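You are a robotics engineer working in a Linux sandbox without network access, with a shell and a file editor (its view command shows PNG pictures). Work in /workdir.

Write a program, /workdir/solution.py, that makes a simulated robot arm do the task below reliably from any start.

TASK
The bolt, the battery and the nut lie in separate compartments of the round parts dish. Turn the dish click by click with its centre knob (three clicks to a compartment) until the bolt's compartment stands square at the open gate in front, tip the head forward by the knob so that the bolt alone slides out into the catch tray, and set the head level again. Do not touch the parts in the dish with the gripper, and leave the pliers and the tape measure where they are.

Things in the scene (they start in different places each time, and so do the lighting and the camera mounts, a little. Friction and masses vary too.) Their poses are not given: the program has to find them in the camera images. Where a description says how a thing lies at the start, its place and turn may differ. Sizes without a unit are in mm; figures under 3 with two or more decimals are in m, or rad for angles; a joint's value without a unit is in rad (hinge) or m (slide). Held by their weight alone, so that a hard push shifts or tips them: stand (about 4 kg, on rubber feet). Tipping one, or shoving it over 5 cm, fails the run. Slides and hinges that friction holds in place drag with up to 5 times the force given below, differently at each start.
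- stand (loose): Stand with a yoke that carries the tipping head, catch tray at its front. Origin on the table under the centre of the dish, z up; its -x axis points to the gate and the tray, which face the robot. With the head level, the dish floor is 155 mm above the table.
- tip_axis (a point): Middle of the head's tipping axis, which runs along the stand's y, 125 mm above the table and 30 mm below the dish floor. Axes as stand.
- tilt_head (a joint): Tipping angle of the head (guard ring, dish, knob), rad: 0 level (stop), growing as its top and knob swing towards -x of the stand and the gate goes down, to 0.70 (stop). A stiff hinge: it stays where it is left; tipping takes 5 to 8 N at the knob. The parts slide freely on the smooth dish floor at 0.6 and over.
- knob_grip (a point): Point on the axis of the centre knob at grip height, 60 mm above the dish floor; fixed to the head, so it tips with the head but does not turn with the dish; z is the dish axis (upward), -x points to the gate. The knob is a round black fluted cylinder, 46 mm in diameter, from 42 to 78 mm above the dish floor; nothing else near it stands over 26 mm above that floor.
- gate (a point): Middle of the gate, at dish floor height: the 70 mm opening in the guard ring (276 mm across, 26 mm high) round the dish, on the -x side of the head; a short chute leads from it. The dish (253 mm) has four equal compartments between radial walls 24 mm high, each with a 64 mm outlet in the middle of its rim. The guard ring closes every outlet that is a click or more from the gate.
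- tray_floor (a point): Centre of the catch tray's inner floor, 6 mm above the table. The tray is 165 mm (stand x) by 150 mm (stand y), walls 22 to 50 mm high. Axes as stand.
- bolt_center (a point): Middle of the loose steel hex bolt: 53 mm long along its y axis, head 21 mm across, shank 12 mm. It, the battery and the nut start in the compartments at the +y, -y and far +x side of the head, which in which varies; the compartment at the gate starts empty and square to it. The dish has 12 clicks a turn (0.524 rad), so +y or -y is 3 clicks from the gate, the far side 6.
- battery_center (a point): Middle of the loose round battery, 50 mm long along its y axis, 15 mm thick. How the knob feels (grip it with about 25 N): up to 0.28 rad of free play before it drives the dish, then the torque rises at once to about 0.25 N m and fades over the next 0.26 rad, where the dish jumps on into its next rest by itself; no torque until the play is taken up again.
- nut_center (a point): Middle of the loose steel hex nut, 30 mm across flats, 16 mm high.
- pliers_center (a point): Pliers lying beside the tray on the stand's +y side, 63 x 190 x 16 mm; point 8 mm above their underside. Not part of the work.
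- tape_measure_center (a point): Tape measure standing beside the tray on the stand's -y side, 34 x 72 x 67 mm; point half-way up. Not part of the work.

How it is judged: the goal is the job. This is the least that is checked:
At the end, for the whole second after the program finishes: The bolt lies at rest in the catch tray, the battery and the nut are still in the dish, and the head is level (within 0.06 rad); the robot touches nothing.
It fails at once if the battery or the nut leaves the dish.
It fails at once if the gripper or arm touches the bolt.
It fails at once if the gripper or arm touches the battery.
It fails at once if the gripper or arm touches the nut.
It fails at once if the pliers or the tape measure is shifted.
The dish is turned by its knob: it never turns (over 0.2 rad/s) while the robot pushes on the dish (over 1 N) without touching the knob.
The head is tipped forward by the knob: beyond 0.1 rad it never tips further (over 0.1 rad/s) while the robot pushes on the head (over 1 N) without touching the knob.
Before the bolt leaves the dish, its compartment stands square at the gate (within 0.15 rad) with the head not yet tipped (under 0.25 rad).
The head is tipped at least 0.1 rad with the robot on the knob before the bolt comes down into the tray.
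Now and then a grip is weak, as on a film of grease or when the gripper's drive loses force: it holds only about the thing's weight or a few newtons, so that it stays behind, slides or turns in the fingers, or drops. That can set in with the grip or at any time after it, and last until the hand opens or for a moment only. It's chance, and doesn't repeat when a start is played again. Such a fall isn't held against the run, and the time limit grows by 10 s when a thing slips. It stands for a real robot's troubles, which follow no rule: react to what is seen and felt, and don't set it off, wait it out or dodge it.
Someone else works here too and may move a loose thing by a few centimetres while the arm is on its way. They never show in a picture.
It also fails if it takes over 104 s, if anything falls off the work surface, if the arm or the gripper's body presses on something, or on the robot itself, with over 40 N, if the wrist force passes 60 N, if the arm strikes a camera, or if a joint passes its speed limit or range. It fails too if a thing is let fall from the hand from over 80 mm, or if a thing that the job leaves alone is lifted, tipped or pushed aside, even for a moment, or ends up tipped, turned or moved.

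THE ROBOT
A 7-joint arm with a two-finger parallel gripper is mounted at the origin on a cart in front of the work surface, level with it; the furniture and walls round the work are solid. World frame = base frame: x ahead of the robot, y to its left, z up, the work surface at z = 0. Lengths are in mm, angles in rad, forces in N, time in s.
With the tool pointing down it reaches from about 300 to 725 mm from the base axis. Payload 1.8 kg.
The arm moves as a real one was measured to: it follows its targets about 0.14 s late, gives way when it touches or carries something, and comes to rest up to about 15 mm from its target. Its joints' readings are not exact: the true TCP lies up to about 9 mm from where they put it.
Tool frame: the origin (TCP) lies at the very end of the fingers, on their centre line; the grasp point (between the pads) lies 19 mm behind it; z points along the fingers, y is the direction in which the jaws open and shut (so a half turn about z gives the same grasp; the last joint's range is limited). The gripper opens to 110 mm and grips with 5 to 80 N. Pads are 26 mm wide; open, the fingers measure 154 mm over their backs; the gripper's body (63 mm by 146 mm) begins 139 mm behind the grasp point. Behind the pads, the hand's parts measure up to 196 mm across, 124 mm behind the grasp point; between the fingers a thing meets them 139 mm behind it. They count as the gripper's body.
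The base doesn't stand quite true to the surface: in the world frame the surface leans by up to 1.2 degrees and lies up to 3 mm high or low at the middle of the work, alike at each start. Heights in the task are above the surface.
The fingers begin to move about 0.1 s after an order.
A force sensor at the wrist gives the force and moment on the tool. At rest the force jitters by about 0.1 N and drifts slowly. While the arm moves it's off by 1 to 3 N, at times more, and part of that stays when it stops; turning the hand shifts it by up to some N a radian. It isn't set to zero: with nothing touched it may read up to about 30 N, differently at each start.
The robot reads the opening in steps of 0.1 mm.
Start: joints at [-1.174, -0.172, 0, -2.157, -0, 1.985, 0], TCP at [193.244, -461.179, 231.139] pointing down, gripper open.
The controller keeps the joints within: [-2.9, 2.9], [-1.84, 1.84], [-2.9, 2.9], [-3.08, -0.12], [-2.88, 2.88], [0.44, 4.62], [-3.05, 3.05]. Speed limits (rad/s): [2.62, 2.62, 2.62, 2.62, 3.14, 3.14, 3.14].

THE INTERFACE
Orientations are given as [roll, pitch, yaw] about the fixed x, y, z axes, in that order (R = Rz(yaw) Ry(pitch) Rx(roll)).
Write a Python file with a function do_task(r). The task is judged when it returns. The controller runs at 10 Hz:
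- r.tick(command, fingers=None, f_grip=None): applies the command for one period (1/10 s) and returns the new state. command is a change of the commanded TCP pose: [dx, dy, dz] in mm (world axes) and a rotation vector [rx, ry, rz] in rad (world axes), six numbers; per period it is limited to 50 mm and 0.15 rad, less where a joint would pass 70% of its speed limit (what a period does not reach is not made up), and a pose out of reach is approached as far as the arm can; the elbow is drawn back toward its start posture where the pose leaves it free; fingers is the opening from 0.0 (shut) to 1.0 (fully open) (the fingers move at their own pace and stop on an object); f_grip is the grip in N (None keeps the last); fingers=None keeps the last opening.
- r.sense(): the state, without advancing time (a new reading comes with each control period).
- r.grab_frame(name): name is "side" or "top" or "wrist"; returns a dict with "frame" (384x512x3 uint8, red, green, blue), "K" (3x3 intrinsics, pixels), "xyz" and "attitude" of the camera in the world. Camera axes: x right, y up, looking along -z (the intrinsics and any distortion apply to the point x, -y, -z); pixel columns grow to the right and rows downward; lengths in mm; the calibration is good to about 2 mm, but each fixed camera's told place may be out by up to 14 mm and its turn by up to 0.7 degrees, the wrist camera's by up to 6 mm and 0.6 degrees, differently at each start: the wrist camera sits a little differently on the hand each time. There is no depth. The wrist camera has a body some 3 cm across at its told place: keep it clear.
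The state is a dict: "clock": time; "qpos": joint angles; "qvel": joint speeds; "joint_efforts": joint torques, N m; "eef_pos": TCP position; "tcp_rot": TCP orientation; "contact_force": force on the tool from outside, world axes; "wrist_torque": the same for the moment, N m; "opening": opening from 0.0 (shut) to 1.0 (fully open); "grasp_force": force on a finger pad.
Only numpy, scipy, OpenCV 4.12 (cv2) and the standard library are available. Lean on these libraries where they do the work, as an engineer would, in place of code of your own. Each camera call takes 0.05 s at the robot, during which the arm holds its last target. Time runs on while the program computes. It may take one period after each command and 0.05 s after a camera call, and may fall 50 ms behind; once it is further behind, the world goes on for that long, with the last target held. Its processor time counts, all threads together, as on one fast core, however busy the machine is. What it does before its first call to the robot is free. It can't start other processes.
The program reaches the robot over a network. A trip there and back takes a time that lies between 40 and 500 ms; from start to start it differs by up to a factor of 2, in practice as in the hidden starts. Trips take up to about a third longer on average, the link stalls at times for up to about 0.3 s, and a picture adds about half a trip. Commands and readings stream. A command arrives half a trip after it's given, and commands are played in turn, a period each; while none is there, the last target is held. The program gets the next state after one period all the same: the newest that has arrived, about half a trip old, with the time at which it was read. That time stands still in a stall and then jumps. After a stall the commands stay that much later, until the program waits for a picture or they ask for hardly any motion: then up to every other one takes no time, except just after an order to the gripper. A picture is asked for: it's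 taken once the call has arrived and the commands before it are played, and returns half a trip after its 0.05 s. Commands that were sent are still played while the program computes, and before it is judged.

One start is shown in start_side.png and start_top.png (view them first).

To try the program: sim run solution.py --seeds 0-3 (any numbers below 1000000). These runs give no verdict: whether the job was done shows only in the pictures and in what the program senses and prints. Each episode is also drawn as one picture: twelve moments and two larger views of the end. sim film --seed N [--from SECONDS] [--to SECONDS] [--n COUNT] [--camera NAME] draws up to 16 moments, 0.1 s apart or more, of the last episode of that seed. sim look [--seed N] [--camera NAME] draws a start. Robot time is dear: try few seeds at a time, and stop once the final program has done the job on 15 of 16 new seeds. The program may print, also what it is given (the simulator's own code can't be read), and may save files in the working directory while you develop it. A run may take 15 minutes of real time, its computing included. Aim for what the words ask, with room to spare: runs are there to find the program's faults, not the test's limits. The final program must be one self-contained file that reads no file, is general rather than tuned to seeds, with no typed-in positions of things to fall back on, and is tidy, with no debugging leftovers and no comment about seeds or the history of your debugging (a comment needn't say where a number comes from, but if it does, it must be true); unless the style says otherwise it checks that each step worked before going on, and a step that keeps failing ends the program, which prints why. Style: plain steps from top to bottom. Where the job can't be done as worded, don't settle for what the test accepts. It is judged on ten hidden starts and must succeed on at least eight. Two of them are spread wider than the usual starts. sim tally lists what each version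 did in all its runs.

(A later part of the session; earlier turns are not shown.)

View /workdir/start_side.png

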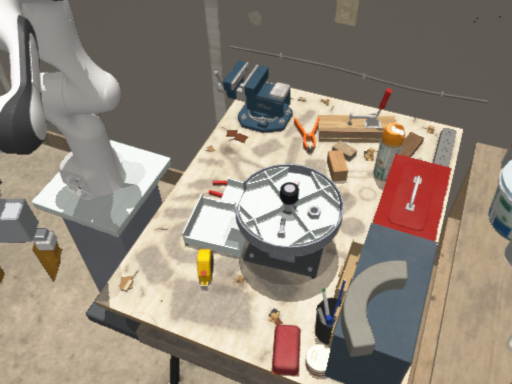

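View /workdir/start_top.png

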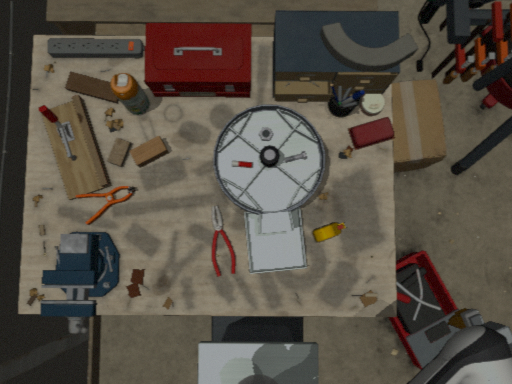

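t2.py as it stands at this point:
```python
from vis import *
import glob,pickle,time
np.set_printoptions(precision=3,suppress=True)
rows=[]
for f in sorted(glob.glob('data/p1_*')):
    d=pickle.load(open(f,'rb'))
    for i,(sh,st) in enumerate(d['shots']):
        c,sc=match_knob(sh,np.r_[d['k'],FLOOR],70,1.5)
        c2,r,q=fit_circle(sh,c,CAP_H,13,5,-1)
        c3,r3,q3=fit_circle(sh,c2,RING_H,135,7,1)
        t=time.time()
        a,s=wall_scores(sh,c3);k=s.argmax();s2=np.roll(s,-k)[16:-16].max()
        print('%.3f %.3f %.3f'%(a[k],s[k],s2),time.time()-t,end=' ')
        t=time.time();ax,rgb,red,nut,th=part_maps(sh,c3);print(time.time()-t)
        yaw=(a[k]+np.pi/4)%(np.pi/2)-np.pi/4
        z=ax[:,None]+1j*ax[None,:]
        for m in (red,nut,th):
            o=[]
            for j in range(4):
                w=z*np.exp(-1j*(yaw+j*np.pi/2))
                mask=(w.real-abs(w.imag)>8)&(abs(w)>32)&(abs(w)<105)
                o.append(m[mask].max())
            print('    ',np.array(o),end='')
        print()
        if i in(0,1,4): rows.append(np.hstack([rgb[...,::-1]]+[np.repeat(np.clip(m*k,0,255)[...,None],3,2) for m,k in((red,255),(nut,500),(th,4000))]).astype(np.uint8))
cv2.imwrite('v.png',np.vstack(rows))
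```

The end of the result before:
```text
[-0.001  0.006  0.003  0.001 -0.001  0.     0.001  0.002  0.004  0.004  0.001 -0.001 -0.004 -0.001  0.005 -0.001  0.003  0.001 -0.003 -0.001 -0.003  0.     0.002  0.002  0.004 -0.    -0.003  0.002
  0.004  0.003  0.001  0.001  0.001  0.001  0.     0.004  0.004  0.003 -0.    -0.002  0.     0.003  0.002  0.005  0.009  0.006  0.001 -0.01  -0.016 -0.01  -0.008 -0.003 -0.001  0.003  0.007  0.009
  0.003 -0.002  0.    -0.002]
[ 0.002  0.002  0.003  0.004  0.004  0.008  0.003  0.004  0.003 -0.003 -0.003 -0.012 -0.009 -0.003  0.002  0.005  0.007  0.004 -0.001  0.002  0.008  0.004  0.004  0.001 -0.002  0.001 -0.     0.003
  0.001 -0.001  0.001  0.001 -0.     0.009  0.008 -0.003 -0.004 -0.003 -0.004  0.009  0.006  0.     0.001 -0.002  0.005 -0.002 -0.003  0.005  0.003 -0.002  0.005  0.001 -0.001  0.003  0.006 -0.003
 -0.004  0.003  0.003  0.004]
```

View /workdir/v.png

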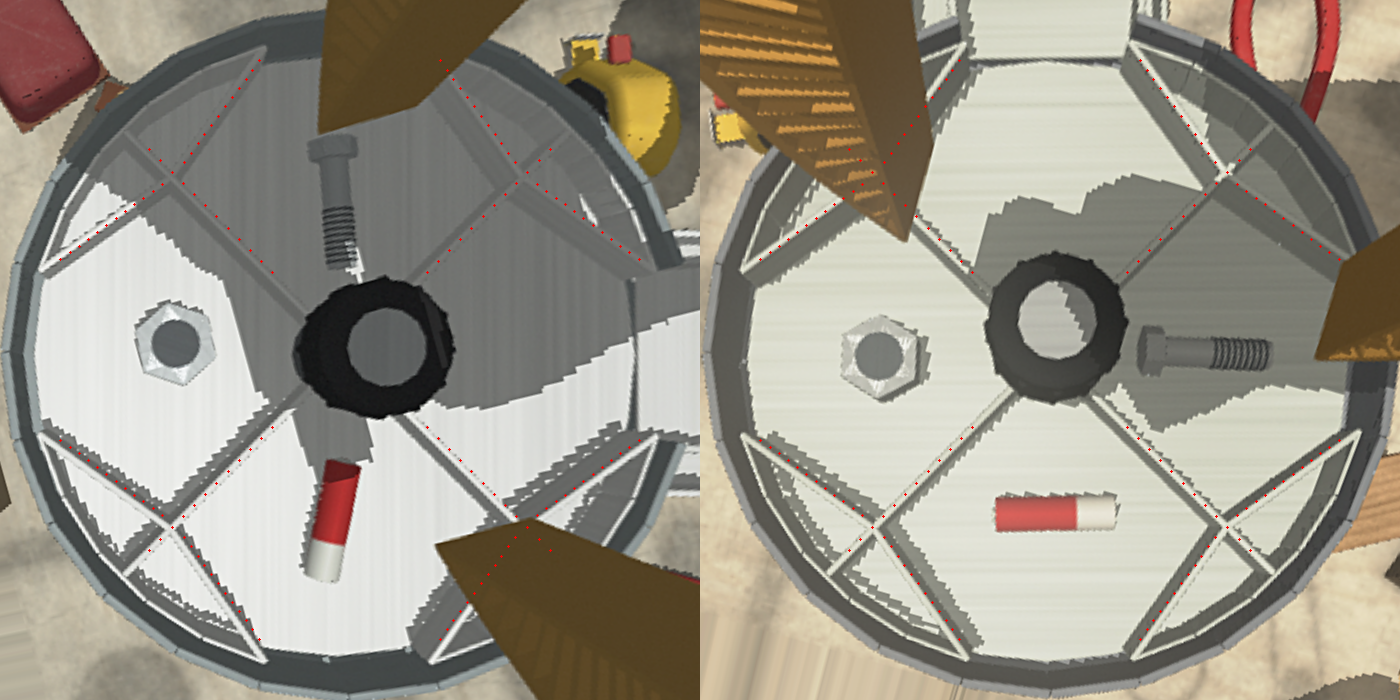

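```bash
cd /workdir; cat >> vis.py <<'E'
def wall_scores(shot,centre):
    fork=99*np.exp(.25j*np.pi)
    segs=[(.35*fork,1.22*fork),(fork,128*np.exp(1j*np.radians(15))),(fork,128*np.exp(1j*np.radians(75)))]
    s=np.linspace(.1,.9,12)[:,None,None]
    off=np.arange(-3,3.1,1.5)[:,None]*1j+np.array([0,1.5])
    z=np.concatenate([a+s*(b-a)+off*(b-a)/abs(b-a) for a,b in segs])
    ang=np.radians(np.arange(0,360,1.))
    w=np.exp(1j*ang)[:,None]*z.ravel()
    g=shade(sample(shot,centre,w.real,w.imag,WALL_H)).reshape(len(ang),*z.shape)
    across=np.minimum(abs(np.diff(g,axis=2)),.08).mean((1,2,3))
    along=np.minimum(abs(np.diff(g,axis=3)),.08).mean((1,2,3))
    return ang[:90],gaussian_filter1d((across-along).reshape(4,-1).mean(0),1,mode='wrap')
E
sed -i 's/\[16:-16\]/[8:-8]/' t2.py; python3 t2.py
```

```text
1.292 0.026 0.003 0.014178752899169922 0.28210902214050293
     [0. 1. 0. 0.]     [0.653 0.578 0.068 0.161]     [0.054 0.058 0.105 0.15 ]
1.292 0.027 0.003 0.00986027717590332 0.2876272201538086
     [0. 1. 0. 0.]     [0.637 0.515 0.078 0.142]     [0.059 0.089 0.093 0.185]
1.292 0.026 0.004 0.007007598876953125 0.281707763671875
     [0. 1. 0. 0.]     [0.52  0.649 0.02  0.171]     [0.088 0.075 0.05  0.129]
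1.292 0.027 0.003 0.006969928741455078 0.2838621139526367
     [0. 1. 0. 0.]     [0.653 0.543 0.054 0.134]     [0.057 0.076 0.082 0.179]
1.292 0.029 0.003 0.006346702575683594 0.2889854907989502
     [0. 1. 0. 0.]     [0.568 0.489 0.167 0.19 ]     [0.074 0.106 0.087 0.149]
1.292 0.030 0.003 0.006341457366943359 0.2905406951904297
     [0. 1. 0. 0.]     [0.529 0.457 0.082 0.134]     [0.085 0.105 0.097 0.168]
0.279 0.031 0.004 0.008406877517700195 0.28182315826416016
     [1. 0. 0. 0.]     [0.281 0.202 0.059 0.419]     [0.06  0.101 0.055 0.049]
0.279 0.030 0.004 0.0068340301513671875 0.27869296073913574
     [1. 0. 0. 0.]     [0.268 0.15  0.09  0.413]     [0.057 0.145 0.062 0.045]
0.279 0.029 0.004 0.00608515739440918 0.2701241970062256
     [1. 0. 0. 0.]     [0.301 0.082 0.188 0.513]     [0.058 0.12  0.082 0.073]
0.279 0.031 0.004 0.0059168338775634766 0.2671315670013428
     [1. 0. 0. 0.]     [0.287 0.147 0.075 0.409]     [0.057 0.137 0.05  0.044]
0.279 0.030 0.004 0.006399869918823242 0.26723170280456543
     [1. 0. 0. 0.]     [0.319 0.123 0.024 0.425]     [0.087 0.105 0.034 0.069]
0.262 0.028 0.003 0.008075714111328125 0.27200770378112793
     [1. 0. 0. 0.]     [0.334 0.151 0.012 0.442]     [0.091 0.103 0.035 0.065]
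```

```bash
cd /workdir; cat > harness_tail.py <<'E'

_inner = do_task
def do_task(r):
    import pickle, os, time
    class Log:
        def __init__(s): s.ticks=[]; s.shots=[]
        def sense(s): return r.sense()
        def tick(s,c,fingers=None,f_grip=None):
            st=r.tick(c,fingers=fingers,f_grip=f_grip); s.ticks.append((np.array(c),fingers,f_grip,st)); return st
        def grab_frame(s,n):
            f=r.grab_frame(n); s.shots.append((n,dict(f),r.sense())); return f
    L=Log(); s0=r.sense()
    try: _inner(L)
    finally:
        name='/workdir/data/run_%s_%d_%d.pkl'%(TAG,*abs(s0['contact_force'][:2]*100))
        print('end %.1f'%r.sense()['clock'],name)
        pickle.dump(dict(s0=s0,ticks=L.ticks,shots=L.shots),open(name,'wb'))
E
cat > go.sh <<'E'
#!/bin/bash
# go.sh program tag seeds
cp $1 logged.py; echo "TAG='$2'" >> logged.py; cat harness_tail.py >> logged.py; sim run logged.py --seeds $3
E
chmod +x go.sh
cp vis.py probe2.py; cat >> probe2.py <<'E'
def down(yaw): return Rot.from_euler('xyz',[np.pi,0,yaw])
class Arm:
    def __init__(s,r):
        s.r=r;s.state=r.sense();s.goal=s.state['eef_pos'].copy();s.rot=Rot.from_euler('xyz',s.state['tcp_rot']);s.sent=s.goal.copy();s.trim=np.zeros(3)
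    def send(s,p,R,**k):
        s.state=s.r.tick(np.r_[p+s.trim-s.sent,(R*s.rot.inv()).as_rotvec()],**k);s.sent=p+s.trim;s.goal=p;s.rot=R
    def hold(s,n,**k):
        for i in range(n): s.send(s.goal,s.rot,**k)
    def move(s,p,R,v=250,w=1.3):
        p0,R0=s.goal,s.rot; rv=(R*R0.inv()).as_rotvec()
        n=int(max(3,np.ceil(15*max(np.linalg.norm(p-p0)/v,np.linalg.norm(rv)/w))))
        for i in range(1,n+1):
            u=i/n;u=u*u*(3-2*u); s.send(p0+u*(p-p0),Rot.from_rotvec(u*rv)*R0)
    def settle(s):
        s.hold(4)
        for i in range(30):
            e=s.goal-s.state['eef_pos']
            if np.linalg.norm(e)<1.2: break
            s.trim=s.trim+.18*e; s.hold(1)
        print('settle',i,e.round(1),s.trim.round(1))
def locate(sh,c):
    c,sc=match_knob(sh,c,70,1.5)
    c2,r,q=fit_circle(sh,c,CAP_H,13,5,-1)
    c3,r3,q3=fit_circle(sh,c2,RING_H,135,7,1)
    c3,r3,q3=fit_circle(sh,c3,RING_H,r3,3,1)
    print(c2.round(1),c3.round(1),'%.2f %.2f %.2f %.2f'%(sc,q,r3,q3))
    return c2
def do_task(r):
    a=Arm(r); top=r.grab_frame('top')
    c,sc=match_knob(top,np.array([560,0,FLOOR]),330,2.)
    a.move(np.array([260,-420,340.]),a.rot)
    ms=[];A=[]
    for y in(-1.57,0,1.57):
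        a.move(c+[0,0,165],down(y),v=400);a.hold(5)
        sh=r.grab_frame('wrist');ms.append(locate(sh,c)[:2]@[1,1j]);A.append([1,np.exp(1j*y)])
        if y==0: sh0=sh
    (k,o),res=np.linalg.lstsq(np.array(A),np.array(ms),rcond=None)[:2];print(k,o,res)
    c=np.array([k.real,k.imag,FLOOR]);co=c+[o.real,o.imag,0]
    an,s=wall_scores(sh0,co);yaw=(an[s.argmax()]+np.pi/4)%(np.pi/2)-np.pi/4
    ax,rgb,red,nut,th=part_maps(sh0,co);z=ax[:,None]+1j*ax[None,:];o_=[]
    for j in range(4):
        w=z*np.exp(-1j*(yaw+j*np.pi/2));o_.append(th[(w.real-abs(w.imag)>8)&(abs(w)>32)&(abs(w)<100)].max())
    j=int(np.argmax(o_));print(yaw,o_)
    n={0:6,1:3,3:-3}[j];d=np.sign(n);y0=yaw+d*np.pi/2-n*np.pi/6
    a.move(c+[0,0,100],down(y0));a.move(c+[0,0,43],down(y0),v=100);a.settle()
    sh=r.grab_frame('wrist');locate(sh,c)
    a.hold(12,fingers=0.,f_grip=25)
    for i in range(1,abs(n)+1):
        a.move(a.goal,down(y0+d*(i*np.pi/6+.08)),w=.7);a.hold(4)
        sh=r.grab_frame('wrist');oo=o*np.exp(1j*(y0+d*i*np.pi/6));an,s=wall_scores(sh,c+[oo.real,oo.imag,0]);print(i,(an[s.argmax()]-yaw)%(np.pi/2),s.max())
    a.move(a.goal,down(yaw+d*np.pi/2));a.hold(4)
    piv=c-[0,0,30];ay=np.array([-np.sin(yaw),np.cos(yaw),0]);p0,R0=a.goal,a.rot
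    for t in np.r_[np.linspace(0,.66,40),[.66]*15]:
        T=Rot.from_rotvec(-t*ay);a.send(piv+T.apply(p0-piv),T*R0)
    r.grab_frame('wrist');r.grab_frame('side');r.grab_frame('top')
    for t in np.r_[np.linspace(.66,0,40),[0]*10]:
        T=Rot.from_rotvec(-t*ay);a.send(piv+T.apply(p0-piv),T*R0)
    r.grab_frame('wrist')
    a.hold(10,fingers=1.)
    a.move(c+[0,0,165],a.rot);a.hold(5);locate(r.grab_frame('wrist'),c)
    a.move(c+[-200*np.cos(yaw),-200*np.sin(yaw),130],down(yaw));a.hold(5);r.grab_frame('wrist')
E
./go.sh probe2.py a 0-1
```

```text
seed 0: ran (44.16 s, 0.33 s of it while the program computed)
  peaks (forces smoothed over 0.04 s; joint_speed as a share of its limit): {'wrist_N': 11.32, 'joint_speed': 0.39}
  printed:
    [630.6 -63.6 155. ] [631.3 -63.  155. ] 0.74 1.00 134.13 0.86
    [628.1 -69.3 155. ] [626.9 -69.2 155. ] 0.80 1.00 135.54 0.79
    [633.8 -72.  155. ] [632.4 -72.8 155. ] 0.76 1.00 135.25 0.76
    (632.2337253803572-67.7568583019118j) (-4.157860753395087-1.599120509269931j) [0.00585354]
    -0.27925268031909267 [np.float32(0.051168956), np.float32(0.072857164), np.float32(0.10821159), np.float32(0.17843498)]
    settle 29 [-1.9 -1.6  0.1] [-1.4  1.3  9.3]
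    [626.4 -69.1 155. ] [626.8 -67.1 155. ] 0.77 1.00 135.29 0.74
    1 1.0471975511965976 0.020145634
    2 0.5235987755982988 0.019115968
    3 1.5533430342749532 0.018340696
    [628.1 -62.1 155. ] [632.4 -62.8 155. ] 0.74 1.00 134.14 0.91
    end 42.7 /workdir/data/run_a_240_457.pkl
seed 1: ran (43.19 s, 0.33 s of it while the program computed)
  peaks (forces smoothed over 0.04 s; joint_speed as a share of its limit): {'wrist_N': 10.05, 'joint_speed': 0.39}
  printed:
    [651.7 130.5 155. ] [651.6 131.6 155. ] 0.79 1.00 134.42 0.90
    [644.6 130.5 155. ] [644.7 131.9 155. ] 0.77 1.00 134.17 0.92
    [644.5 123.4 155. ] [644.3 125.  155. ] 0.76 1.00 134.05 0.91
    (648.1231728362968+126.96702042636696j) (-3.53039504644995+3.541331096563179j) [0.00441224]
    0.27925268031909267 [np.float32(0.039661195), np.float32(0.12912352), np.float32(0.05466674), np.float32(0.041708056)]
    settle 29 [-0.9 -1.  -0.7] [-3.5  3.2  9.1]
    [642.2 128.9 155. ] [642.9 130.5 155. ] 0.78 1.00 135.21 0.67
    1 0.5235987755982989 0.019572195
    2 1.0471975511965979 0.019731153
    3 5.551115123125783e-17 0.019687215
    [640.7 121.4 155. ] [644.9 124.  155. ] 0.77 1.00 133.73 0.89
    end 41.8 /workdir/data/run_a_66_439.pkl
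seed 0 drawn, picture: /workdir/pics/film_8_0.png
seed 1 drawn, picture: /workdir/pics/film_8_1.png
2 run
```

View /workdir/pics/film_8_0.png

```bash
cd /workdir; cat > show.py <<'E'
import sys,pickle,numpy as np,cv2
from scipy.spatial.transform import Rotation as Rot
np.set_printoptions(precision=1,suppress=True,linewidth=200,floatmode='fixed',sign=' ')
d=pickle.load(open(sys.argv[1],'rb'));t0,t1,k=map(float,sys.argv[2:5])
p=d['s0']['eef_pos'].copy();R=Rot.from_euler('xyz',d['s0']['tcp_rot']);F0=None
for i,(c,f,g,s) in enumerate(d['ticks']):
    p=p+c[:3];R=Rot.from_rotvec(c[3:])*R
    if t0<=s['clock']<=t1:
        if F0 is None:F0=s['contact_force'];M0=s['wrist_torque']
        Rm=Rot.from_euler('xyz',s['tcp_rot'])
        if i%k==0:print('%.2f'%s['clock'],s['eef_pos'],'lead',p-s['eef_pos'],'yaw %.3f tilt %.3f'%(s['tcp_rot'][2],np.arccos(-Rm.as_matrix()[2,2])),'dR',100*(R*Rm.inv()).as_rotvec(),'F',s['contact_force']-F0,'M',100*(s['wrist_torque']-M0),'%.1f %.0f'%(s['opening']*110,s['grasp_force']))
E
cat > pics.py <<'E'
import sys,pickle,numpy as np,cv2
d=pickle.load(open(sys.argv[1],'rb'));ims=[s[1]['frame'][...,::-1] for s in d['shots']][int(sys.argv[2]):][:12]
while len(ims)%3: ims.append(ims[0]*0)
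cv2.imwrite('v.png',np.vstack([np.hstack(ims[i:i+3]) for i in range(0,len(ims),3)]))
E
python3 show.py data/run_a_240_457.pkl 13 39 2; python3 pics.py data/run_a_240_457.pkl 3
```

View /workdir/v.png

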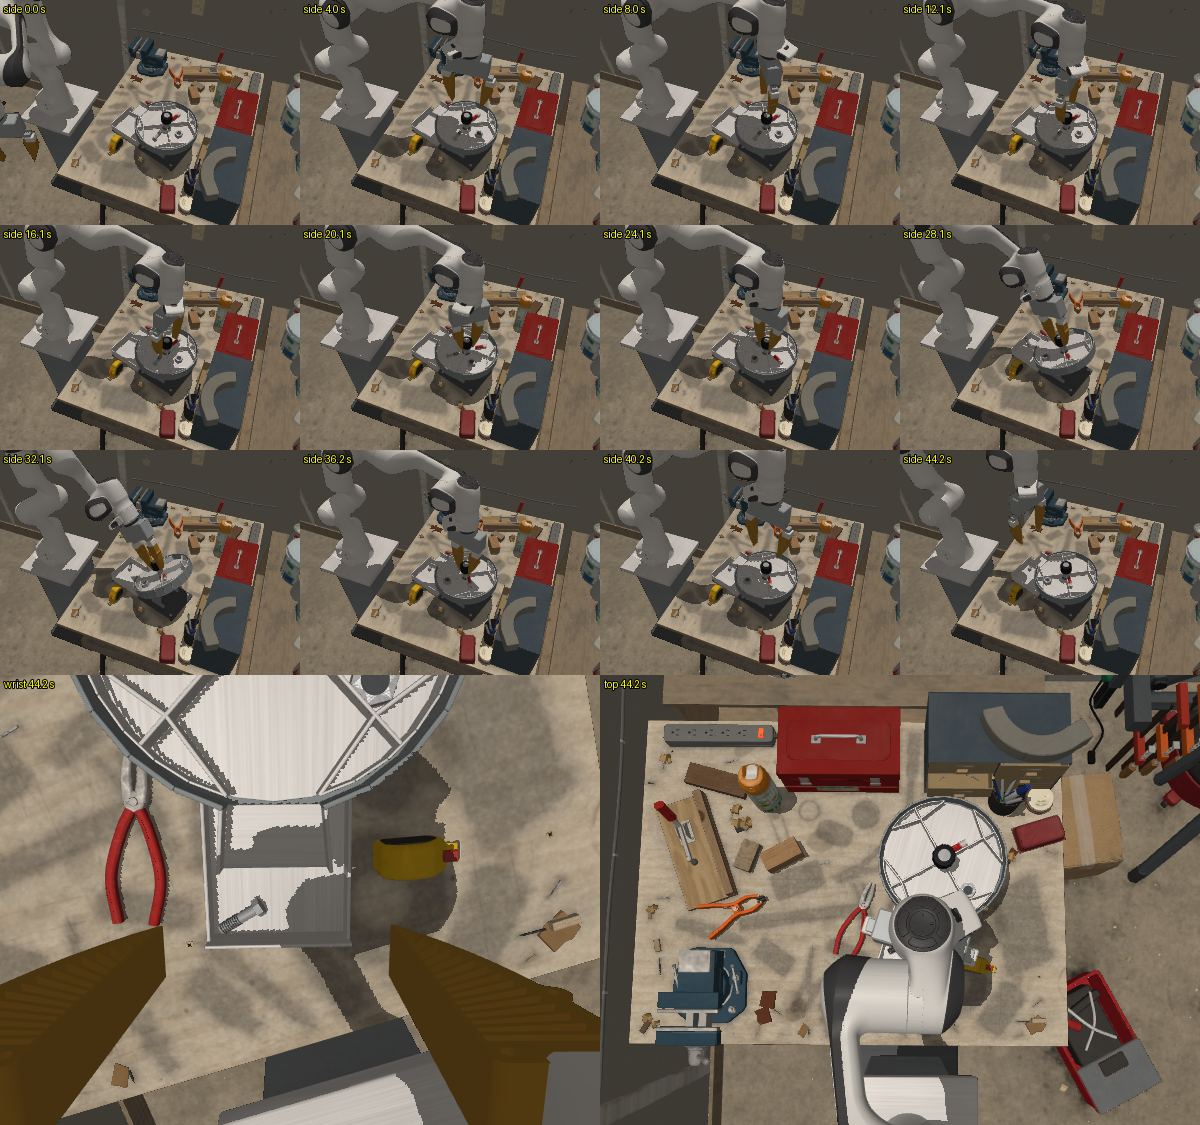

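```text
13.07 [632.7 -72.1 222.1] lead [ -0.5   4.3 -24.1] yaw -0.260 tilt 0.014 dR [ 1.2 -0.7 -1.9] F [ 0.0  0.0  0.0] M [ 0.0  0.0  0.0] 110.0 0
13.28 [632.2 -72.1 202.9] lead [ 0.0  4.3 -4.9] yaw -0.260 tilt 0.015 dR [ 1.2 -0.9 -1.9] F [-0.8 -0.7 -1.3] M [-0.6 -1.7  0.6] 110.0 0
13.47 [631.5 -72.0 196.0] lead [ 0.8  4.3  2.0] yaw -0.260 tilt 0.017 dR [ 1.2 -1.1 -1.9] F [-1.1 -0.4 -0.3] M [-0.2  0.3 -0.0] 110.0 0
13.68 [631.7 -72.0 195.9] lead [ 0.8  5.8  2.8] yaw -0.260 tilt 0.016 dR [ 1.2 -1.1 -1.9] F [-0.5 -0.4 -0.1] M [-0.3 -0.8  0.4] 110.0 0
13.88 [631.8 -72.1 196.0] lead [ 0.9  7.4  3.5] yaw -0.261 tilt 0.016 dR [ 1.2 -1.0 -1.8] F [-0.6 -0.7 -0.2] M [-0.1 -1.9  0.0] 110.0 0
14.09 [631.8 -71.5 195.9] lead [ 1.0  8.3  4.3] yaw -0.262 tilt 0.016 dR [ 1.2 -1.0 -1.8] F [-1.0 -0.6  0.1] M [-1.4 -1.1  0.5] 110.0 0
14.27 [632.0 -69.9 195.9] lead [ 1.0  8.1  5.0] yaw -0.262 tilt 0.015 dR [ 1.1 -1.0 -1.7] F [-1.0 -1.0 -0.1] M [-0.5 -0.7  0.1] 110.0 0
14.47 [632.2 -68.2 195.9] lead [ 0.8  6.9  5.8] yaw -0.262 tilt 0.015 dR [ 1.1 -1.0 -1.7] F [-0.5 -0.8  0.2] M [-0.6 -1.7 -1.0] 110.0 0
14.68 [632.3 -66.8 195.9] lead [ 0.7  5.5  6.5] yaw -0.262 tilt 0.014 dR [ 1.0 -1.0 -1.7] F [-0.7 -0.6 -0.2] M [-1.1 -1.2  0.2] 110.0 0
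14.86 [632.4 -66.2 195.9] lead [ 0.6  4.5  7.3] yaw -0.262 tilt 0.014 dR [ 1.0 -1.0 -1.7] F [-0.8 -0.8 -0.3] M [-1.7 -0.6 -0.2] 110.0 0
15.08 [632.4 -66.0 195.9] lead [ 0.5  3.8  8.0] yaw -0.262 tilt 0.014 dR [ 1.0 -1.0 -1.7] F [-0.8 -0.4 -0.1] M [-1.9 -0.6 -0.3] 110.0 0
15.28 [632.4 -66.0 195.9] lead [ 0.5  3.1  8.8] yaw -0.262 tilt 0.014 dR [ 1.0 -1.0 -1.7] F [-0.5 -0.6 -0.2] M [-2.3 -0.9 -0.0] 110.0 0
15.48 [632.4 -66.0 195.9] lead [ 0.4  2.5  9.5] yaw -0.262 tilt 0.014 dR [ 1.0 -1.0 -1.7] F [-0.8 -0.6 -0.1] M [-1.3 -0.8  0.3] 110.0 0
15.68 [632.8 -66.1 196.3] lead [-0.0  1.9  9.9] yaw -0.262 tilt 0.014 dR [ 1.0 -0.9 -1.7] F [-0.1 -0.7 -0.3] M [-1.9 -1.1  0.6] 110.0 0
15.88 [633.3 -66.1 196.9] lead [-0.8  1.4  9.9] yaw -0.262 tilt 0.013 dR [ 1.0 -0.8 -1.7] F [-0.6 -0.7 -0.1] M [-1.8 -0.3 -0.1] 110.0 0
16.08 [633.8 -66.2 197.5] lead [-1.7  0.9  9.6] yaw -0.262 tilt 0.012 dR [ 1.0 -0.7 -1.7] F [-0.5 -0.8 -0.3] M [-0.1 -0.2  0.2] 110.0 0
16.28 [634.1 -66.2 197.8] lead [-2.6  0.3  9.4] yaw -0.262 tilt 0.012 dR [ 1.0 -0.6 -1.7] F [-0.8 -0.5 -0.4] M [-1.0 -0.4  0.8] 110.0 0
16.47 [634.1 -66.2 197.9] lead [-3.3 -0.2  9.4] yaw -0.262 tilt 0.012 dR [ 1.0 -0.6 -1.7] F [-0.9 -0.6 -0.2] M [-1.1  0.5 -0.3] 110.0 0
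17.07 [634.3 -66.2 198.7] lead [-3.5 -0.2  8.6] yaw -0.262 tilt 0.011 dR [ 1.0 -0.5 -1.7] F [-0.8 -0.3 -0.4] M [-0.9  0.5 -0.1] 110.0 0
17.27 [634.3 -66.2 198.7] lead [-3.5 -0.2  8.6] yaw -0.262 tilt 0.011 dR [ 1.0 -0.5 -1.7] F [-0.6 -0.5 -0.4] M [-1.1  0.0  0.4] 87.2 0
17.46 [633.8 -68.4 198.8] lead [-3.0  1.9  8.5] yaw -0.265 tilt 0.012 dR [ 1.1 -0.5 -1.4] F [-1.3 -0.4 -1.5] M [43.5  7.9 -0.2] 43.5 25
17.67 [633.8 -68.4 198.8] lead [-3.0  1.9  8.5] yaw -0.266 tilt 0.012 dR [ 1.1 -0.5 -1.4] F [-1.4 -0.7 -1.2] M [30.7  8.3 -0.5] 43.5 25
17.86 [633.8 -68.4 198.8] lead [-3.0  1.9  8.5] yaw -0.266 tilt 0.012 dR [ 1.1 -0.5 -1.4] F [-1.2 -0.5 -1.5] M [30.9  8.7 -1.0] 43.5 25
18.07 [633.8 -68.4 198.8] lead [-3.0  1.9  8.5] yaw -0.266 tilt 0.012 dR [ 1.1 -0.5 -1.4] F [-1.2 -0.6 -1.3] M [30.9  7.9 -0.2] 43.5 25
18.27 [633.8 -68.4 198.8] lead [-3.0  1.9  8.5] yaw -0.265 tilt 0.012 dR [ 1.0 -0.6 -5.2] F [-1.3 -0.5 -1.5] M [ 30.5   8.5   0.1] 43.5 25
18.38 [633.8 -68.4 198.8] lead [-3.0  1.9  8.5] yaw -0.266 tilt 0.012 dR [  1.0  -0.6 -15.0] F [-1.4 -0.5 -1.3] M [30.1  8.5 -0.7] 43.5 25
18.66 [633.8 -68.4 198.8] lead [-3.0  1.9  8.5] yaw -0.311 tilt 0.012 dR [  1.0  -0.7 -23.5] F [-1.1 -1.0 -1.7] M [  8.0  16.5   0.7] 43.5 25
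18.88 [633.7 -68.5 198.8] lead [-2.9  2.1  8.5] yaw -0.413 tilt 0.012 dR [  1.0  -0.7 -27.1] F [-1.3  0.0 -0.8] M [ 22.5  24.5  42.7] 43.5 25
19.07 [633.6 -68.8 198.8] lead [-2.8  2.4  8.5] yaw -0.530 tilt 0.011 dR [  0.9  -0.7 -27.1] F [-2.2 -0.5 -0.9] M [ 32.4  29.6  27.3] 43.5 25
19.27 [633.4 -69.1 198.8] lead [-2.7  2.7  8.6] yaw -0.667 tilt 0.010 dR [  0.7  -0.7 -20.5] F [-2.4  0.1 -0.1] M [ 29.6  32.5   7.3] 43.5 25
19.48 [633.3 -69.3 198.8] lead [-2.5  2.9  8.5] yaw -0.783 tilt 0.010 dR [  0.8  -0.7 -10.0] F [-1.9 -0.1 -0.4] M [ 25.6  33.8   0.5] 43.5 25
19.68 [633.2 -69.4 198.8] lead [-2.4  2.9  8.5] yaw -0.846 tilt 0.011 dR [ 0.8 -0.7 -3.7] F [-1.4  0.3 -0.7] M [ 27.3  30.6   2.3] 43.5 25
20.25 [633.2 -69.4 198.8] lead [-2.4  2.9  8.5] yaw -0.864 tilt 0.011 dR [ 0.8 -0.7 -2.9] F [-1.3  0.1 -0.1] M [ 21.6  32.7   1.4] 43.5 25
20.45 [633.2 -69.4 198.8] lead [-2.4  2.9  8.5] yaw -0.864 tilt 0.011 dR [  0.8  -0.7 -10.0] F [-1.3  0.1 -0.0] M [ 22.0  32.1   2.3] 43.5 25
20.65 [633.1 -69.4 198.8] lead [-2.3  2.9  8.5] yaw -0.887 tilt 0.011 dR [  0.8  -0.7 -19.3] F [-1.0 -0.3 -0.2] M [ 14.5  35.2   3.7] 43.5 25
20.86 [633.0 -69.4 198.8] lead [-2.3  3.0  8.5] yaw -0.956 tilt 0.011 dR [  0.8  -0.8 -25.3] F [-1.0 -0.5  0.5] M [ 26.3  38.4  43.6] 43.5 25
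21.06 [632.8 -69.6 198.8] lead [-2.0  3.2  8.5] yaw -1.068 tilt 0.011 dR [  0.8  -0.8 -25.6] F [-1.3 -0.6  0.1] M [ 27.3  39.7  25.4] 43.5 25
21.24 [632.6 -69.7 198.8] lead [-1.8  3.3  8.5] yaw -1.188 tilt 0.012 dR [  0.8  -0.9 -20.8] F [-0.3 -0.1  0.5] M [ 24.5  41.7  10.0] 43.5 25
21.45 [632.3 -69.9 198.8] lead [-1.5  3.4  8.5] yaw -1.307 tilt 0.013 dR [  0.9  -0.9 -10.0] F [-1.0 -0.2  0.3] M [ 23.4  43.8   2.0] 43.5 25
21.63 [632.2 -69.9 198.8] lead [-1.4  3.4  8.5] yaw -1.366 tilt 0.013 dR [ 0.9 -0.9 -4.1] F [-0.7  0.1  0.0] M [ 21.9  45.3   3.7] 43.5 25
22.15 [632.2 -69.8 198.8] lead [-1.4  3.4  8.5] yaw -1.387 tilt 0.013 dR [ 0.9 -0.9 -2.9] F [-1.0  0.1  0.2] M [ 19.6  44.8   3.4] 43.5 25
22.46 [632.2 -69.8 198.8] lead [-1.4  3.4  8.5] yaw -1.387 tilt 0.013 dR [  0.9  -1.0 -10.1] F [-0.7  0.2  0.2] M [ 20.3  45.3   4.3] 43.5 25
22.62 [632.2 -69.8 198.8] lead [-1.4  3.4  8.5] yaw -1.393 tilt 0.013 dR [  0.9  -1.0 -21.0] F [-1.2 -0.2  0.5] M [ 19.0  46.6   4.7] 43.5 25
22.86 [632.1 -69.8 198.8] lead [-1.3  3.4  8.5] yaw -1.454 tilt 0.013 dR [  0.8  -1.1 -27.9] F [-0.2  0.6 -0.0] M [ 34.2  45.2  39.4] 43.5 25
23.05 [631.9 -69.8 198.8] lead [-1.1  3.4  8.5] yaw -1.545 tilt 0.014 dR [  0.8  -1.1 -30.3] F [-1.9 -0.7  1.2] M [ 21.6  50.3  33.8] 43.5 25
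23.25 [631.6 -69.8 198.8] lead [-0.8  3.4  8.5] yaw -1.674 tilt 0.014 dR [  0.8  -1.2 -24.6] F [-0.8 -0.3  0.6] M [ 25.3  54.1  16.3] 43.5 25
23.46 [631.3 -69.8 198.8] lead [-0.5  3.4  8.5] yaw -1.801 tilt 0.015 dR [  0.9  -1.2 -12.9] F [-0.6 -0.5  0.8] M [ 27.0  56.5   3.2] 43.5 25
23.65 [631.1 -69.7 198.8] lead [-0.3  3.3  8.5] yaw -1.879 tilt 0.015 dR [ 0.9 -1.2 -5.1] F [-0.8 -0.7  0.1] M [ 28.4  56.7   4.0] 43.5 25
24.49 [631.0 -69.7 198.8] lead [-0.3  3.3  8.5] yaw -1.911 tilt 0.015 dR [ 0.9 -1.2  0.2] F [-0.1 -0.3  0.4] M [ 31.6  56.7   4.3] 43.5 25
24.67 [631.0 -69.7 198.8] lead [-0.3  3.3  8.5] yaw -1.911 tilt 0.015 dR [ 0.9 -1.2  6.1] F [-0.4 -0.4  0.2] M [ 31.1  56.6   4.2] 43.5 25
24.89 [631.1 -69.6 198.8] lead [-0.3  3.2  8.5] yaw -1.897 tilt 0.015 dR [ 0.9 -1.2  4.7] F [ 0.0 -0.9 -0.1] M [  5.3  41.8   4.3] 43.5 25
25.09 [631.1 -69.6 198.8] lead [-0.3  3.2  8.5] yaw -1.870 tilt 0.015 dR [ 0.9 -1.2  2.0] F [ 0.7 -1.2 -0.5] M [-6.8 17.9  4.4] 43.5 25
25.27 [631.1 -69.6 198.8] lead [-1.5  3.5  8.5] yaw -1.865 tilt 0.015 dR [ 0.4 -2.8  1.5] F [ 0.6 -1.7 -0.2] M [-16.6  15.2   4.5] 43.5 25
25.48 [631.1 -69.6 198.8] lead [-3.8  4.1  8.4] yaw -1.864 tilt 0.015 dR [-0.5 -6.1  1.5] F [ 0.8 -1.8 -0.4] M [-24.8  14.0   5.2] 43.5 25
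25.69 [631.3 -69.4 198.9] lead [-6.5  4.7  8.1] yaw -1.864 tilt 0.010 dR [-1.5 -8.5  1.5] F [-0.8 -2.7  0.4] M [-42.6  86.0   5.6] 43.4 25
25.88 [630.9 -69.1 198.9] lead [-8.4  5.1  7.9] yaw -1.864 tilt 0.024 dR [-2.3 -9.2  1.4] F [ 0.6 -3.1  0.2] M [-43.0  99.4   4.0] 43.5 25
26.09 [628.6 -68.4 198.9] lead [-8.5  5.0  7.5] yaw -1.857 tilt 0.059 dR [-2.5 -9.0  0.7] F [ 0.6 -3.5  0.6] M [-44.7 104.2   1.6] 43.5 25
26.27 [626.6 -67.8 198.9] lead [-8.8  5.1  7.2] yaw -1.850 tilt 0.090 dR [-2.6 -9.2  0.0] F [ 0.2 -3.0  0.5] M [-41.6 109.2  -0.2] 43.5 25
26.48 [624.3 -67.1 198.7] lead [-8.8  5.1  6.8] yaw -1.843 tilt 0.126 dR [-2.6 -9.1 -0.7] F [ 1.0 -2.8  1.1] M [-37.9 116.4  -1.4] 43.5 25
26.68 [622.1 -66.5 198.5] lead [-8.9  5.1  6.5] yaw -1.842 tilt 0.158 dR [-2.6 -9.2 -0.8] F [ 0.6 -2.2  1.0] M [-36.6 123.5  -3.9] 43.5 25
26.88 [619.9 -65.8 198.2] lead [-9.0  5.1  6.1] yaw -1.842 tilt 0.192 dR [-2.6 -9.2 -0.8] F [ 0.2 -2.7  1.3] M [-32.3 130.8  -5.6] 43.5 25
26.92 [619.4 -65.7 198.2] lead [-10.8   5.6   5.4] yaw -1.842 tilt 0.200 dR [ -3.3 -11.7  -0.8] F [ 0.7 -2.3  1.0] M [-31.8 131.7  -4.8] 43.5 25
27.28 [615.4 -64.5 197.4] lead [-9.1  5.0  5.3] yaw -1.842 tilt 0.257 dR [-2.7 -9.4 -0.8] F [ 1.9 -2.9  0.2] M [-35.8 106.4  -6.8] 43.5 25
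27.47 [614.3 -64.1 197.1] lead [-10.2   5.3   4.7] yaw -1.842 tilt 0.277 dR [ -3.0 -10.8  -0.8] F [ 0.3 -2.2  2.5] M [-26.5 154.4  -9.7] 43.5 25
27.69 [612.0 -63.4 196.5] lead [-10.0   5.2   4.4] yaw -1.843 tilt 0.313 dR [ -2.8 -10.6  -0.7] F [ 0.3 -2.9  1.6] M [-29.6 157.3 -13.6] 43.5 25
27.89 [609.7 -62.7 195.8] lead [-9.9  5.1  4.0] yaw -1.843 tilt 0.348 dR [ -2.7 -10.5  -0.7] F [ 0.2 -3.3  2.4] M [-36.6 163.0 -17.9] 43.5 25
28.08 [608.3 -62.1 195.3] lead [-10.6   5.2   3.4] yaw -1.843 tilt 0.383 dR [ -2.7 -10.4  -0.6] F [ 1.1 -3.5  2.1] M [-49.1 143.1 -23.8] 43.6 25
28.27 [606.8 -61.7 194.7] lead [-11.2   5.3   2.8] yaw -1.844 tilt 0.416 dR [ -2.7 -10.5  -0.6] F [-0.3 -3.1  2.6] M [-32.7 163.9 -21.3] 43.6 25
28.42 [606.0 -61.4 194.3] lead [-12.4   5.6   1.9] yaw -1.844 tilt 0.442 dR [ -2.9 -11.2  -0.5] F [-0.1 -3.2  3.2] M [-30.3 158.2 -22.3] 43.9 25
28.69 [603.1 -60.5 193.1] lead [-11.4   5.3   1.8] yaw -1.845 tilt 0.490 dR [ -2.5 -10.0  -0.5] F [ 0.5 -2.9  3.1] M [-23.4 166.5 -22.9] 43.9 25
28.89 [601.1 -59.9 192.1] lead [-11.5   5.3   1.4] yaw -1.845 tilt 0.520 dR [ -2.6 -10.3  -0.5] F [ 0.4 -3.0  3.3] M [-19.5 165.0 -23.1] 43.9 25
29.08 [599.5 -59.4 191.2] lead [-11.7   5.3   0.8] yaw -1.846 tilt 0.549 dR [ -2.6 -10.8  -0.4] F [ 0.1 -2.6  3.6] M [-15.5 180.4 -26.0] 43.9 25
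29.29 [597.3 -58.7 190.0] lead [-9.5  4.6  2.0] yaw -1.847 tilt 0.585 dR [-1.5 -7.3 -0.3] F [-0.4 -3.0  3.6] M [-11.4 184.7 -26.1] 43.9 25
29.49 [595.2 -58.1 188.7] lead [-7.4  4.0  3.3] yaw -1.847 tilt 0.620 dR [-0.6 -4.0 -0.3] F [-0.4 -2.1  3.2] M [ -9.8 191.0 -28.3] 43.9 25
29.68 [593.8 -57.6 187.7] lead [-6.0  3.5  4.3] yaw -1.847 tilt 0.640 dR [-0.3 -1.9 -0.3] F [ 1.0 -2.6  2.5] M [ -8.3 151.7 -20.8] 43.8 25
29.89 [593.8 -57.6 187.7] lead [-6.0  3.5  4.3] yaw -1.847 tilt 0.642 dR [-0.1 -1.8 -0.3] F [ 1.3 -2.6  2.6] M [ -7.1 161.7 -23.0] 43.8 25
30.05 [593.8 -57.6 187.7] lead [-6.0  3.5  4.3] yaw -1.846 tilt 0.642 dR [-0.0 -1.8 -0.4] F [ 1.3 -2.3  2.5] M [ -7.1 163.2 -22.3] 43.8 25
30.15 [593.8 -57.6 187.7] lead [-6.0  3.5  4.3] yaw -1.846 tilt 0.642 dR [ 0.0 -1.8 -0.4] F [ 0.9 -2.7  2.7] M [ -5.8 164.8 -21.6] 43.8 25
30.48 [593.7 -57.6 187.6] lead [-6.0  3.5  4.3] yaw -1.846 tilt 0.643 dR [ 0.2 -1.8 -0.4] F [ 0.9 -2.5  2.5] M [ -3.2 167.1 -21.6] 43.8 25
31.82 [593.7 -57.7 187.6] lead [-5.9  3.6  4.4] yaw -1.845 tilt 0.644 dR [ 0.5 -1.8 -0.5] F [ 1.2 -2.5  2.9] M [ -0.4 167.7 -20.3] 43.8 25
32.13 [593.7 -57.7 187.6] lead [-4.0  3.0  5.9] yaw -1.845 tilt 0.644 dR [ 1.4  1.5 -0.5] F [ 1.0 -2.4  2.8] M [ -0.7 167.2 -19.2] 43.8 25
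32.33 [593.7 -57.8 187.6] lead [-2.1  2.6  7.2] yaw -1.850 tilt 0.643 dR [ 1.8  4.8  0.0] F [-0.4 -1.2  2.1] M [  36.5  192.4    2.1] 43.8 25
32.53 [593.2 -57.7 187.8] lead [ 0.4  1.9  8.4] yaw -1.855 tilt 0.627 dR [ 1.4  6.7  0.5] F [10.5 -2.3 -6.6] M [ 24.6   5.9  32.0] 43.6 25
32.70 [593.0 -57.7 187.8] lead [ 2.6  1.3  9.7] yaw -1.856 tilt 0.602 dR [ 1.6  7.6  0.6] F [ 8.4 -1.9 -7.0] M [14.2 -2.7 24.0] 43.4 25
32.92 [593.0 -57.7 188.2] lead [  4.8   0.8  10.5] yaw -1.855 tilt 0.568 dR [ 1.7  7.5  0.5] F [ 7.1 -2.0 -8.3] M [  4.2 -29.7  21.8] 43.6 25
33.14 [595.0 -58.4 189.5] lead [  4.9   0.8  10.3] yaw -1.856 tilt 0.534 dR [ 1.9  7.5  0.6] F [ 6.3 -0.8 -7.4] M [ 17.4 -12.2  24.4] 43.6 25
33.34 [596.9 -59.0 190.7] lead [  5.1   0.8  10.2] yaw -1.856 tilt 0.502 dR [ 2.1  7.6  0.6] F [ 5.5 -1.3 -6.4] M [ 19.2 -16.4  25.6] 43.6 25
33.54 [598.8 -59.6 191.7] lead [  5.4   0.8  10.1] yaw -1.857 tilt 0.469 dR [ 2.3  7.7  0.7] F [ 4.2 -1.2 -6.1] M [ 22.6 -18.6  25.3] 43.6 25
33.74 [600.8 -60.3 192.8] lead [  5.6   0.8  10.0] yaw -1.858 tilt 0.437 dR [ 2.5  7.8  0.8] F [ 4.1 -1.0 -6.7] M [ 25.2 -23.2  24.7] 43.6 25
33.91 [602.4 -60.8 193.6] lead [  6.2   0.7  10.0] yaw -1.858 tilt 0.409 dR [ 2.8  8.4  0.8] F [ 4.0 -1.0 -5.4] M [ 26.0 -27.3  23.3] 43.6 25
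34.14 [604.8 -61.6 194.6] lead [ 6.0  0.8  9.7] yaw -1.859 tilt 0.371 dR [ 2.8  7.9  0.9] F [ 3.5 -1.0 -5.5] M [ 27.3 -33.5  24.0] 43.6 25
34.34 [606.9 -62.2 195.4] lead [ 6.2  0.8  9.5] yaw -1.859 tilt 0.338 dR [ 2.9  7.9  0.9] F [ 3.2 -0.3 -5.7] M [ 27.7 -38.8  22.5] 43.6 25
34.52 [608.8 -62.8 196.1] lead [ 6.7  0.8  9.5] yaw -1.860 tilt 0.308 dR [ 3.1  8.3  0.9] F [ 2.9  0.2 -4.9] M [ 28.2 -43.7  20.2] 43.6 25
34.74 [611.2 -63.6 196.8] lead [ 6.6  0.9  9.2] yaw -1.860 tilt 0.271 dR [ 3.0  7.9  1.0] F [ 2.3 -0.1 -4.4] M [ 26.5 -50.0  18.2] 43.6 25
34.92 [613.2 -64.2 197.4] lead [ 7.0  0.8  9.1] yaw -1.860 tilt 0.240 dR [ 3.2  8.2  1.0] F [ 2.0  0.2 -5.0] M [ 26.5 -55.0  16.9] 43.6 25
35.14 [615.6 -64.9 197.9] lead [ 6.9  0.9  8.9] yaw -1.861 tilt 0.203 dR [ 3.2  7.9  1.0] F [ 2.4 -1.0 -4.7] M [ 23.3 -61.1  15.0] 43.6 25
35.34 [617.8 -65.6 198.4] lead [ 7.1  0.9  8.7] yaw -1.861 tilt 0.170 dR [ 3.2  7.9  1.0] F [ 1.7 -0.1 -3.6] M [ 22.0 -67.7  13.0] 43.6 25
35.54 [620.0 -66.3 198.7] lead [ 7.2  0.9  8.5] yaw -1.861 tilt 0.136 dR [ 3.3  7.9  1.1] F [ 1.3 -0.6 -4.1] M [ 18.6 -73.1  10.7] 43.6 25
35.72 [621.9 -66.9 199.0] lead [ 7.7  0.8  8.3] yaw -1.861 tilt 0.106 dR [ 3.4  8.3  1.1] F [ 0.9  0.3 -4.4] M [ 15.9 -79.7   9.0] 43.6 25
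35.90 [624.0 -67.5 199.1] lead [ 6.8  1.1  8.2] yaw -1.861 tilt 0.075 dR [ 3.1  6.9  1.1] F [ 0.9 -0.4 -3.7] M [ 11.5 -86.0   7.5] 43.6 25
36.13 [626.6 -68.3 199.3] lead [ 4.2  1.8  8.0] yaw -1.861 tilt 0.037 dR [ 2.1  3.0  1.1] F [ 0.1 -0.4 -3.8] M [  7.4 -90.6   5.6] 43.6 25
36.34 [628.3 -68.8 199.3] lead [ 2.5  2.3  8.0] yaw -1.861 tilt 0.018 dR [ 1.5  0.9  1.1] F [-0.6 -0.3 -2.8] M [ 10.7 -43.4   4.0] 43.6 25
36.54 [628.5 -68.8 199.3] lead [ 2.3  2.4  8.0] yaw -1.861 tilt 0.017 dR [ 1.5  0.7  1.1] F [-0.9 -0.1 -3.5] M [  9.5 -51.7   4.0] 43.6 25
36.73 [628.5 -68.8 199.3] lead [ 2.3  2.4  8.0] yaw -1.861 tilt 0.016 dR [ 1.5  0.7  1.1] F [-0.6  0.1 -3.3] M [ 10.5 -52.7   5.0] 43.6 25
37.34 [628.5 -68.8 199.3] lead [ 2.3  2.4  8.0] yaw -1.861 tilt 0.016 dR [ 1.4  0.7  1.1] F [-0.5 -0.0 -3.2] M [ 10.1 -56.4   4.1] 43.6 25
37.55 [628.5 -68.8 199.3] lead [ 2.3  2.4  8.0] yaw -1.861 tilt 0.016 dR [ 1.4  0.7  1.1] F [-0.3 -0.1 -3.3] M [ 10.5 -57.2   4.7] 43.6 25
37.73 [627.9 -69.3 201.4] lead [ 2.9  2.9  5.9] yaw -1.861 tilt 0.015 dR [ 1.4  0.4  1.1] F [ 1.0 -1.0  0.1] M [ 4.4 -6.4  4.2] 92.3 0
37.93 [628.8 -69.9 203.8] lead [ 2.0  3.5  3.5] yaw -1.861 tilt 0.016 dR [ 1.5  0.5  1.1] F [ 0.8 -0.8  0.0] M [ 5.9 -7.6  4.4] 109.8 0
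38.14 [628.7 -69.8 203.8] lead [ 2.1  3.4  3.5] yaw -1.861 tilt 0.016 dR [ 1.5  0.5  1.1] F [ 0.7 -0.6 -0.2] M [ 5.8 -7.4  4.4] 110.0 0
38.35 [628.7 -69.8 203.8] lead [ 2.1  3.4  8.8] yaw -1.861 tilt 0.016 dR [ 1.5  0.5  1.1] F [ 1.0 -0.6 -0.1] M [ 6.1 -7.7  4.0] 110.0 0
38.54 [628.6 -69.8 203.8] lead [  2.1   3.4  42.1] yaw -1.861 tilt 0.016 dR [ 1.5  0.5  1.1] F [ 1.2 -0.8 -0.5] M [ 5.9 -8.7  4.5] 110.0 0
38.75 [628.0 -69.9 211.3] lead [  2.8   3.5  79.4] yaw -1.861 tilt 0.015 dR [ 1.5 -0.1  1.1] F [ 1.3  0.1 -1.9] M [ 6.3 -9.9  4.6] 110.0 0
38.92 [629.5 -70.3 236.7] lead [  1.3   3.8  87.4] yaw -1.862 tilt 0.016 dR [ 1.5 -0.5  1.2] F [ 1.9 -1.3 -0.3] M [  6.4 -11.2   4.1] 110.0 0
```

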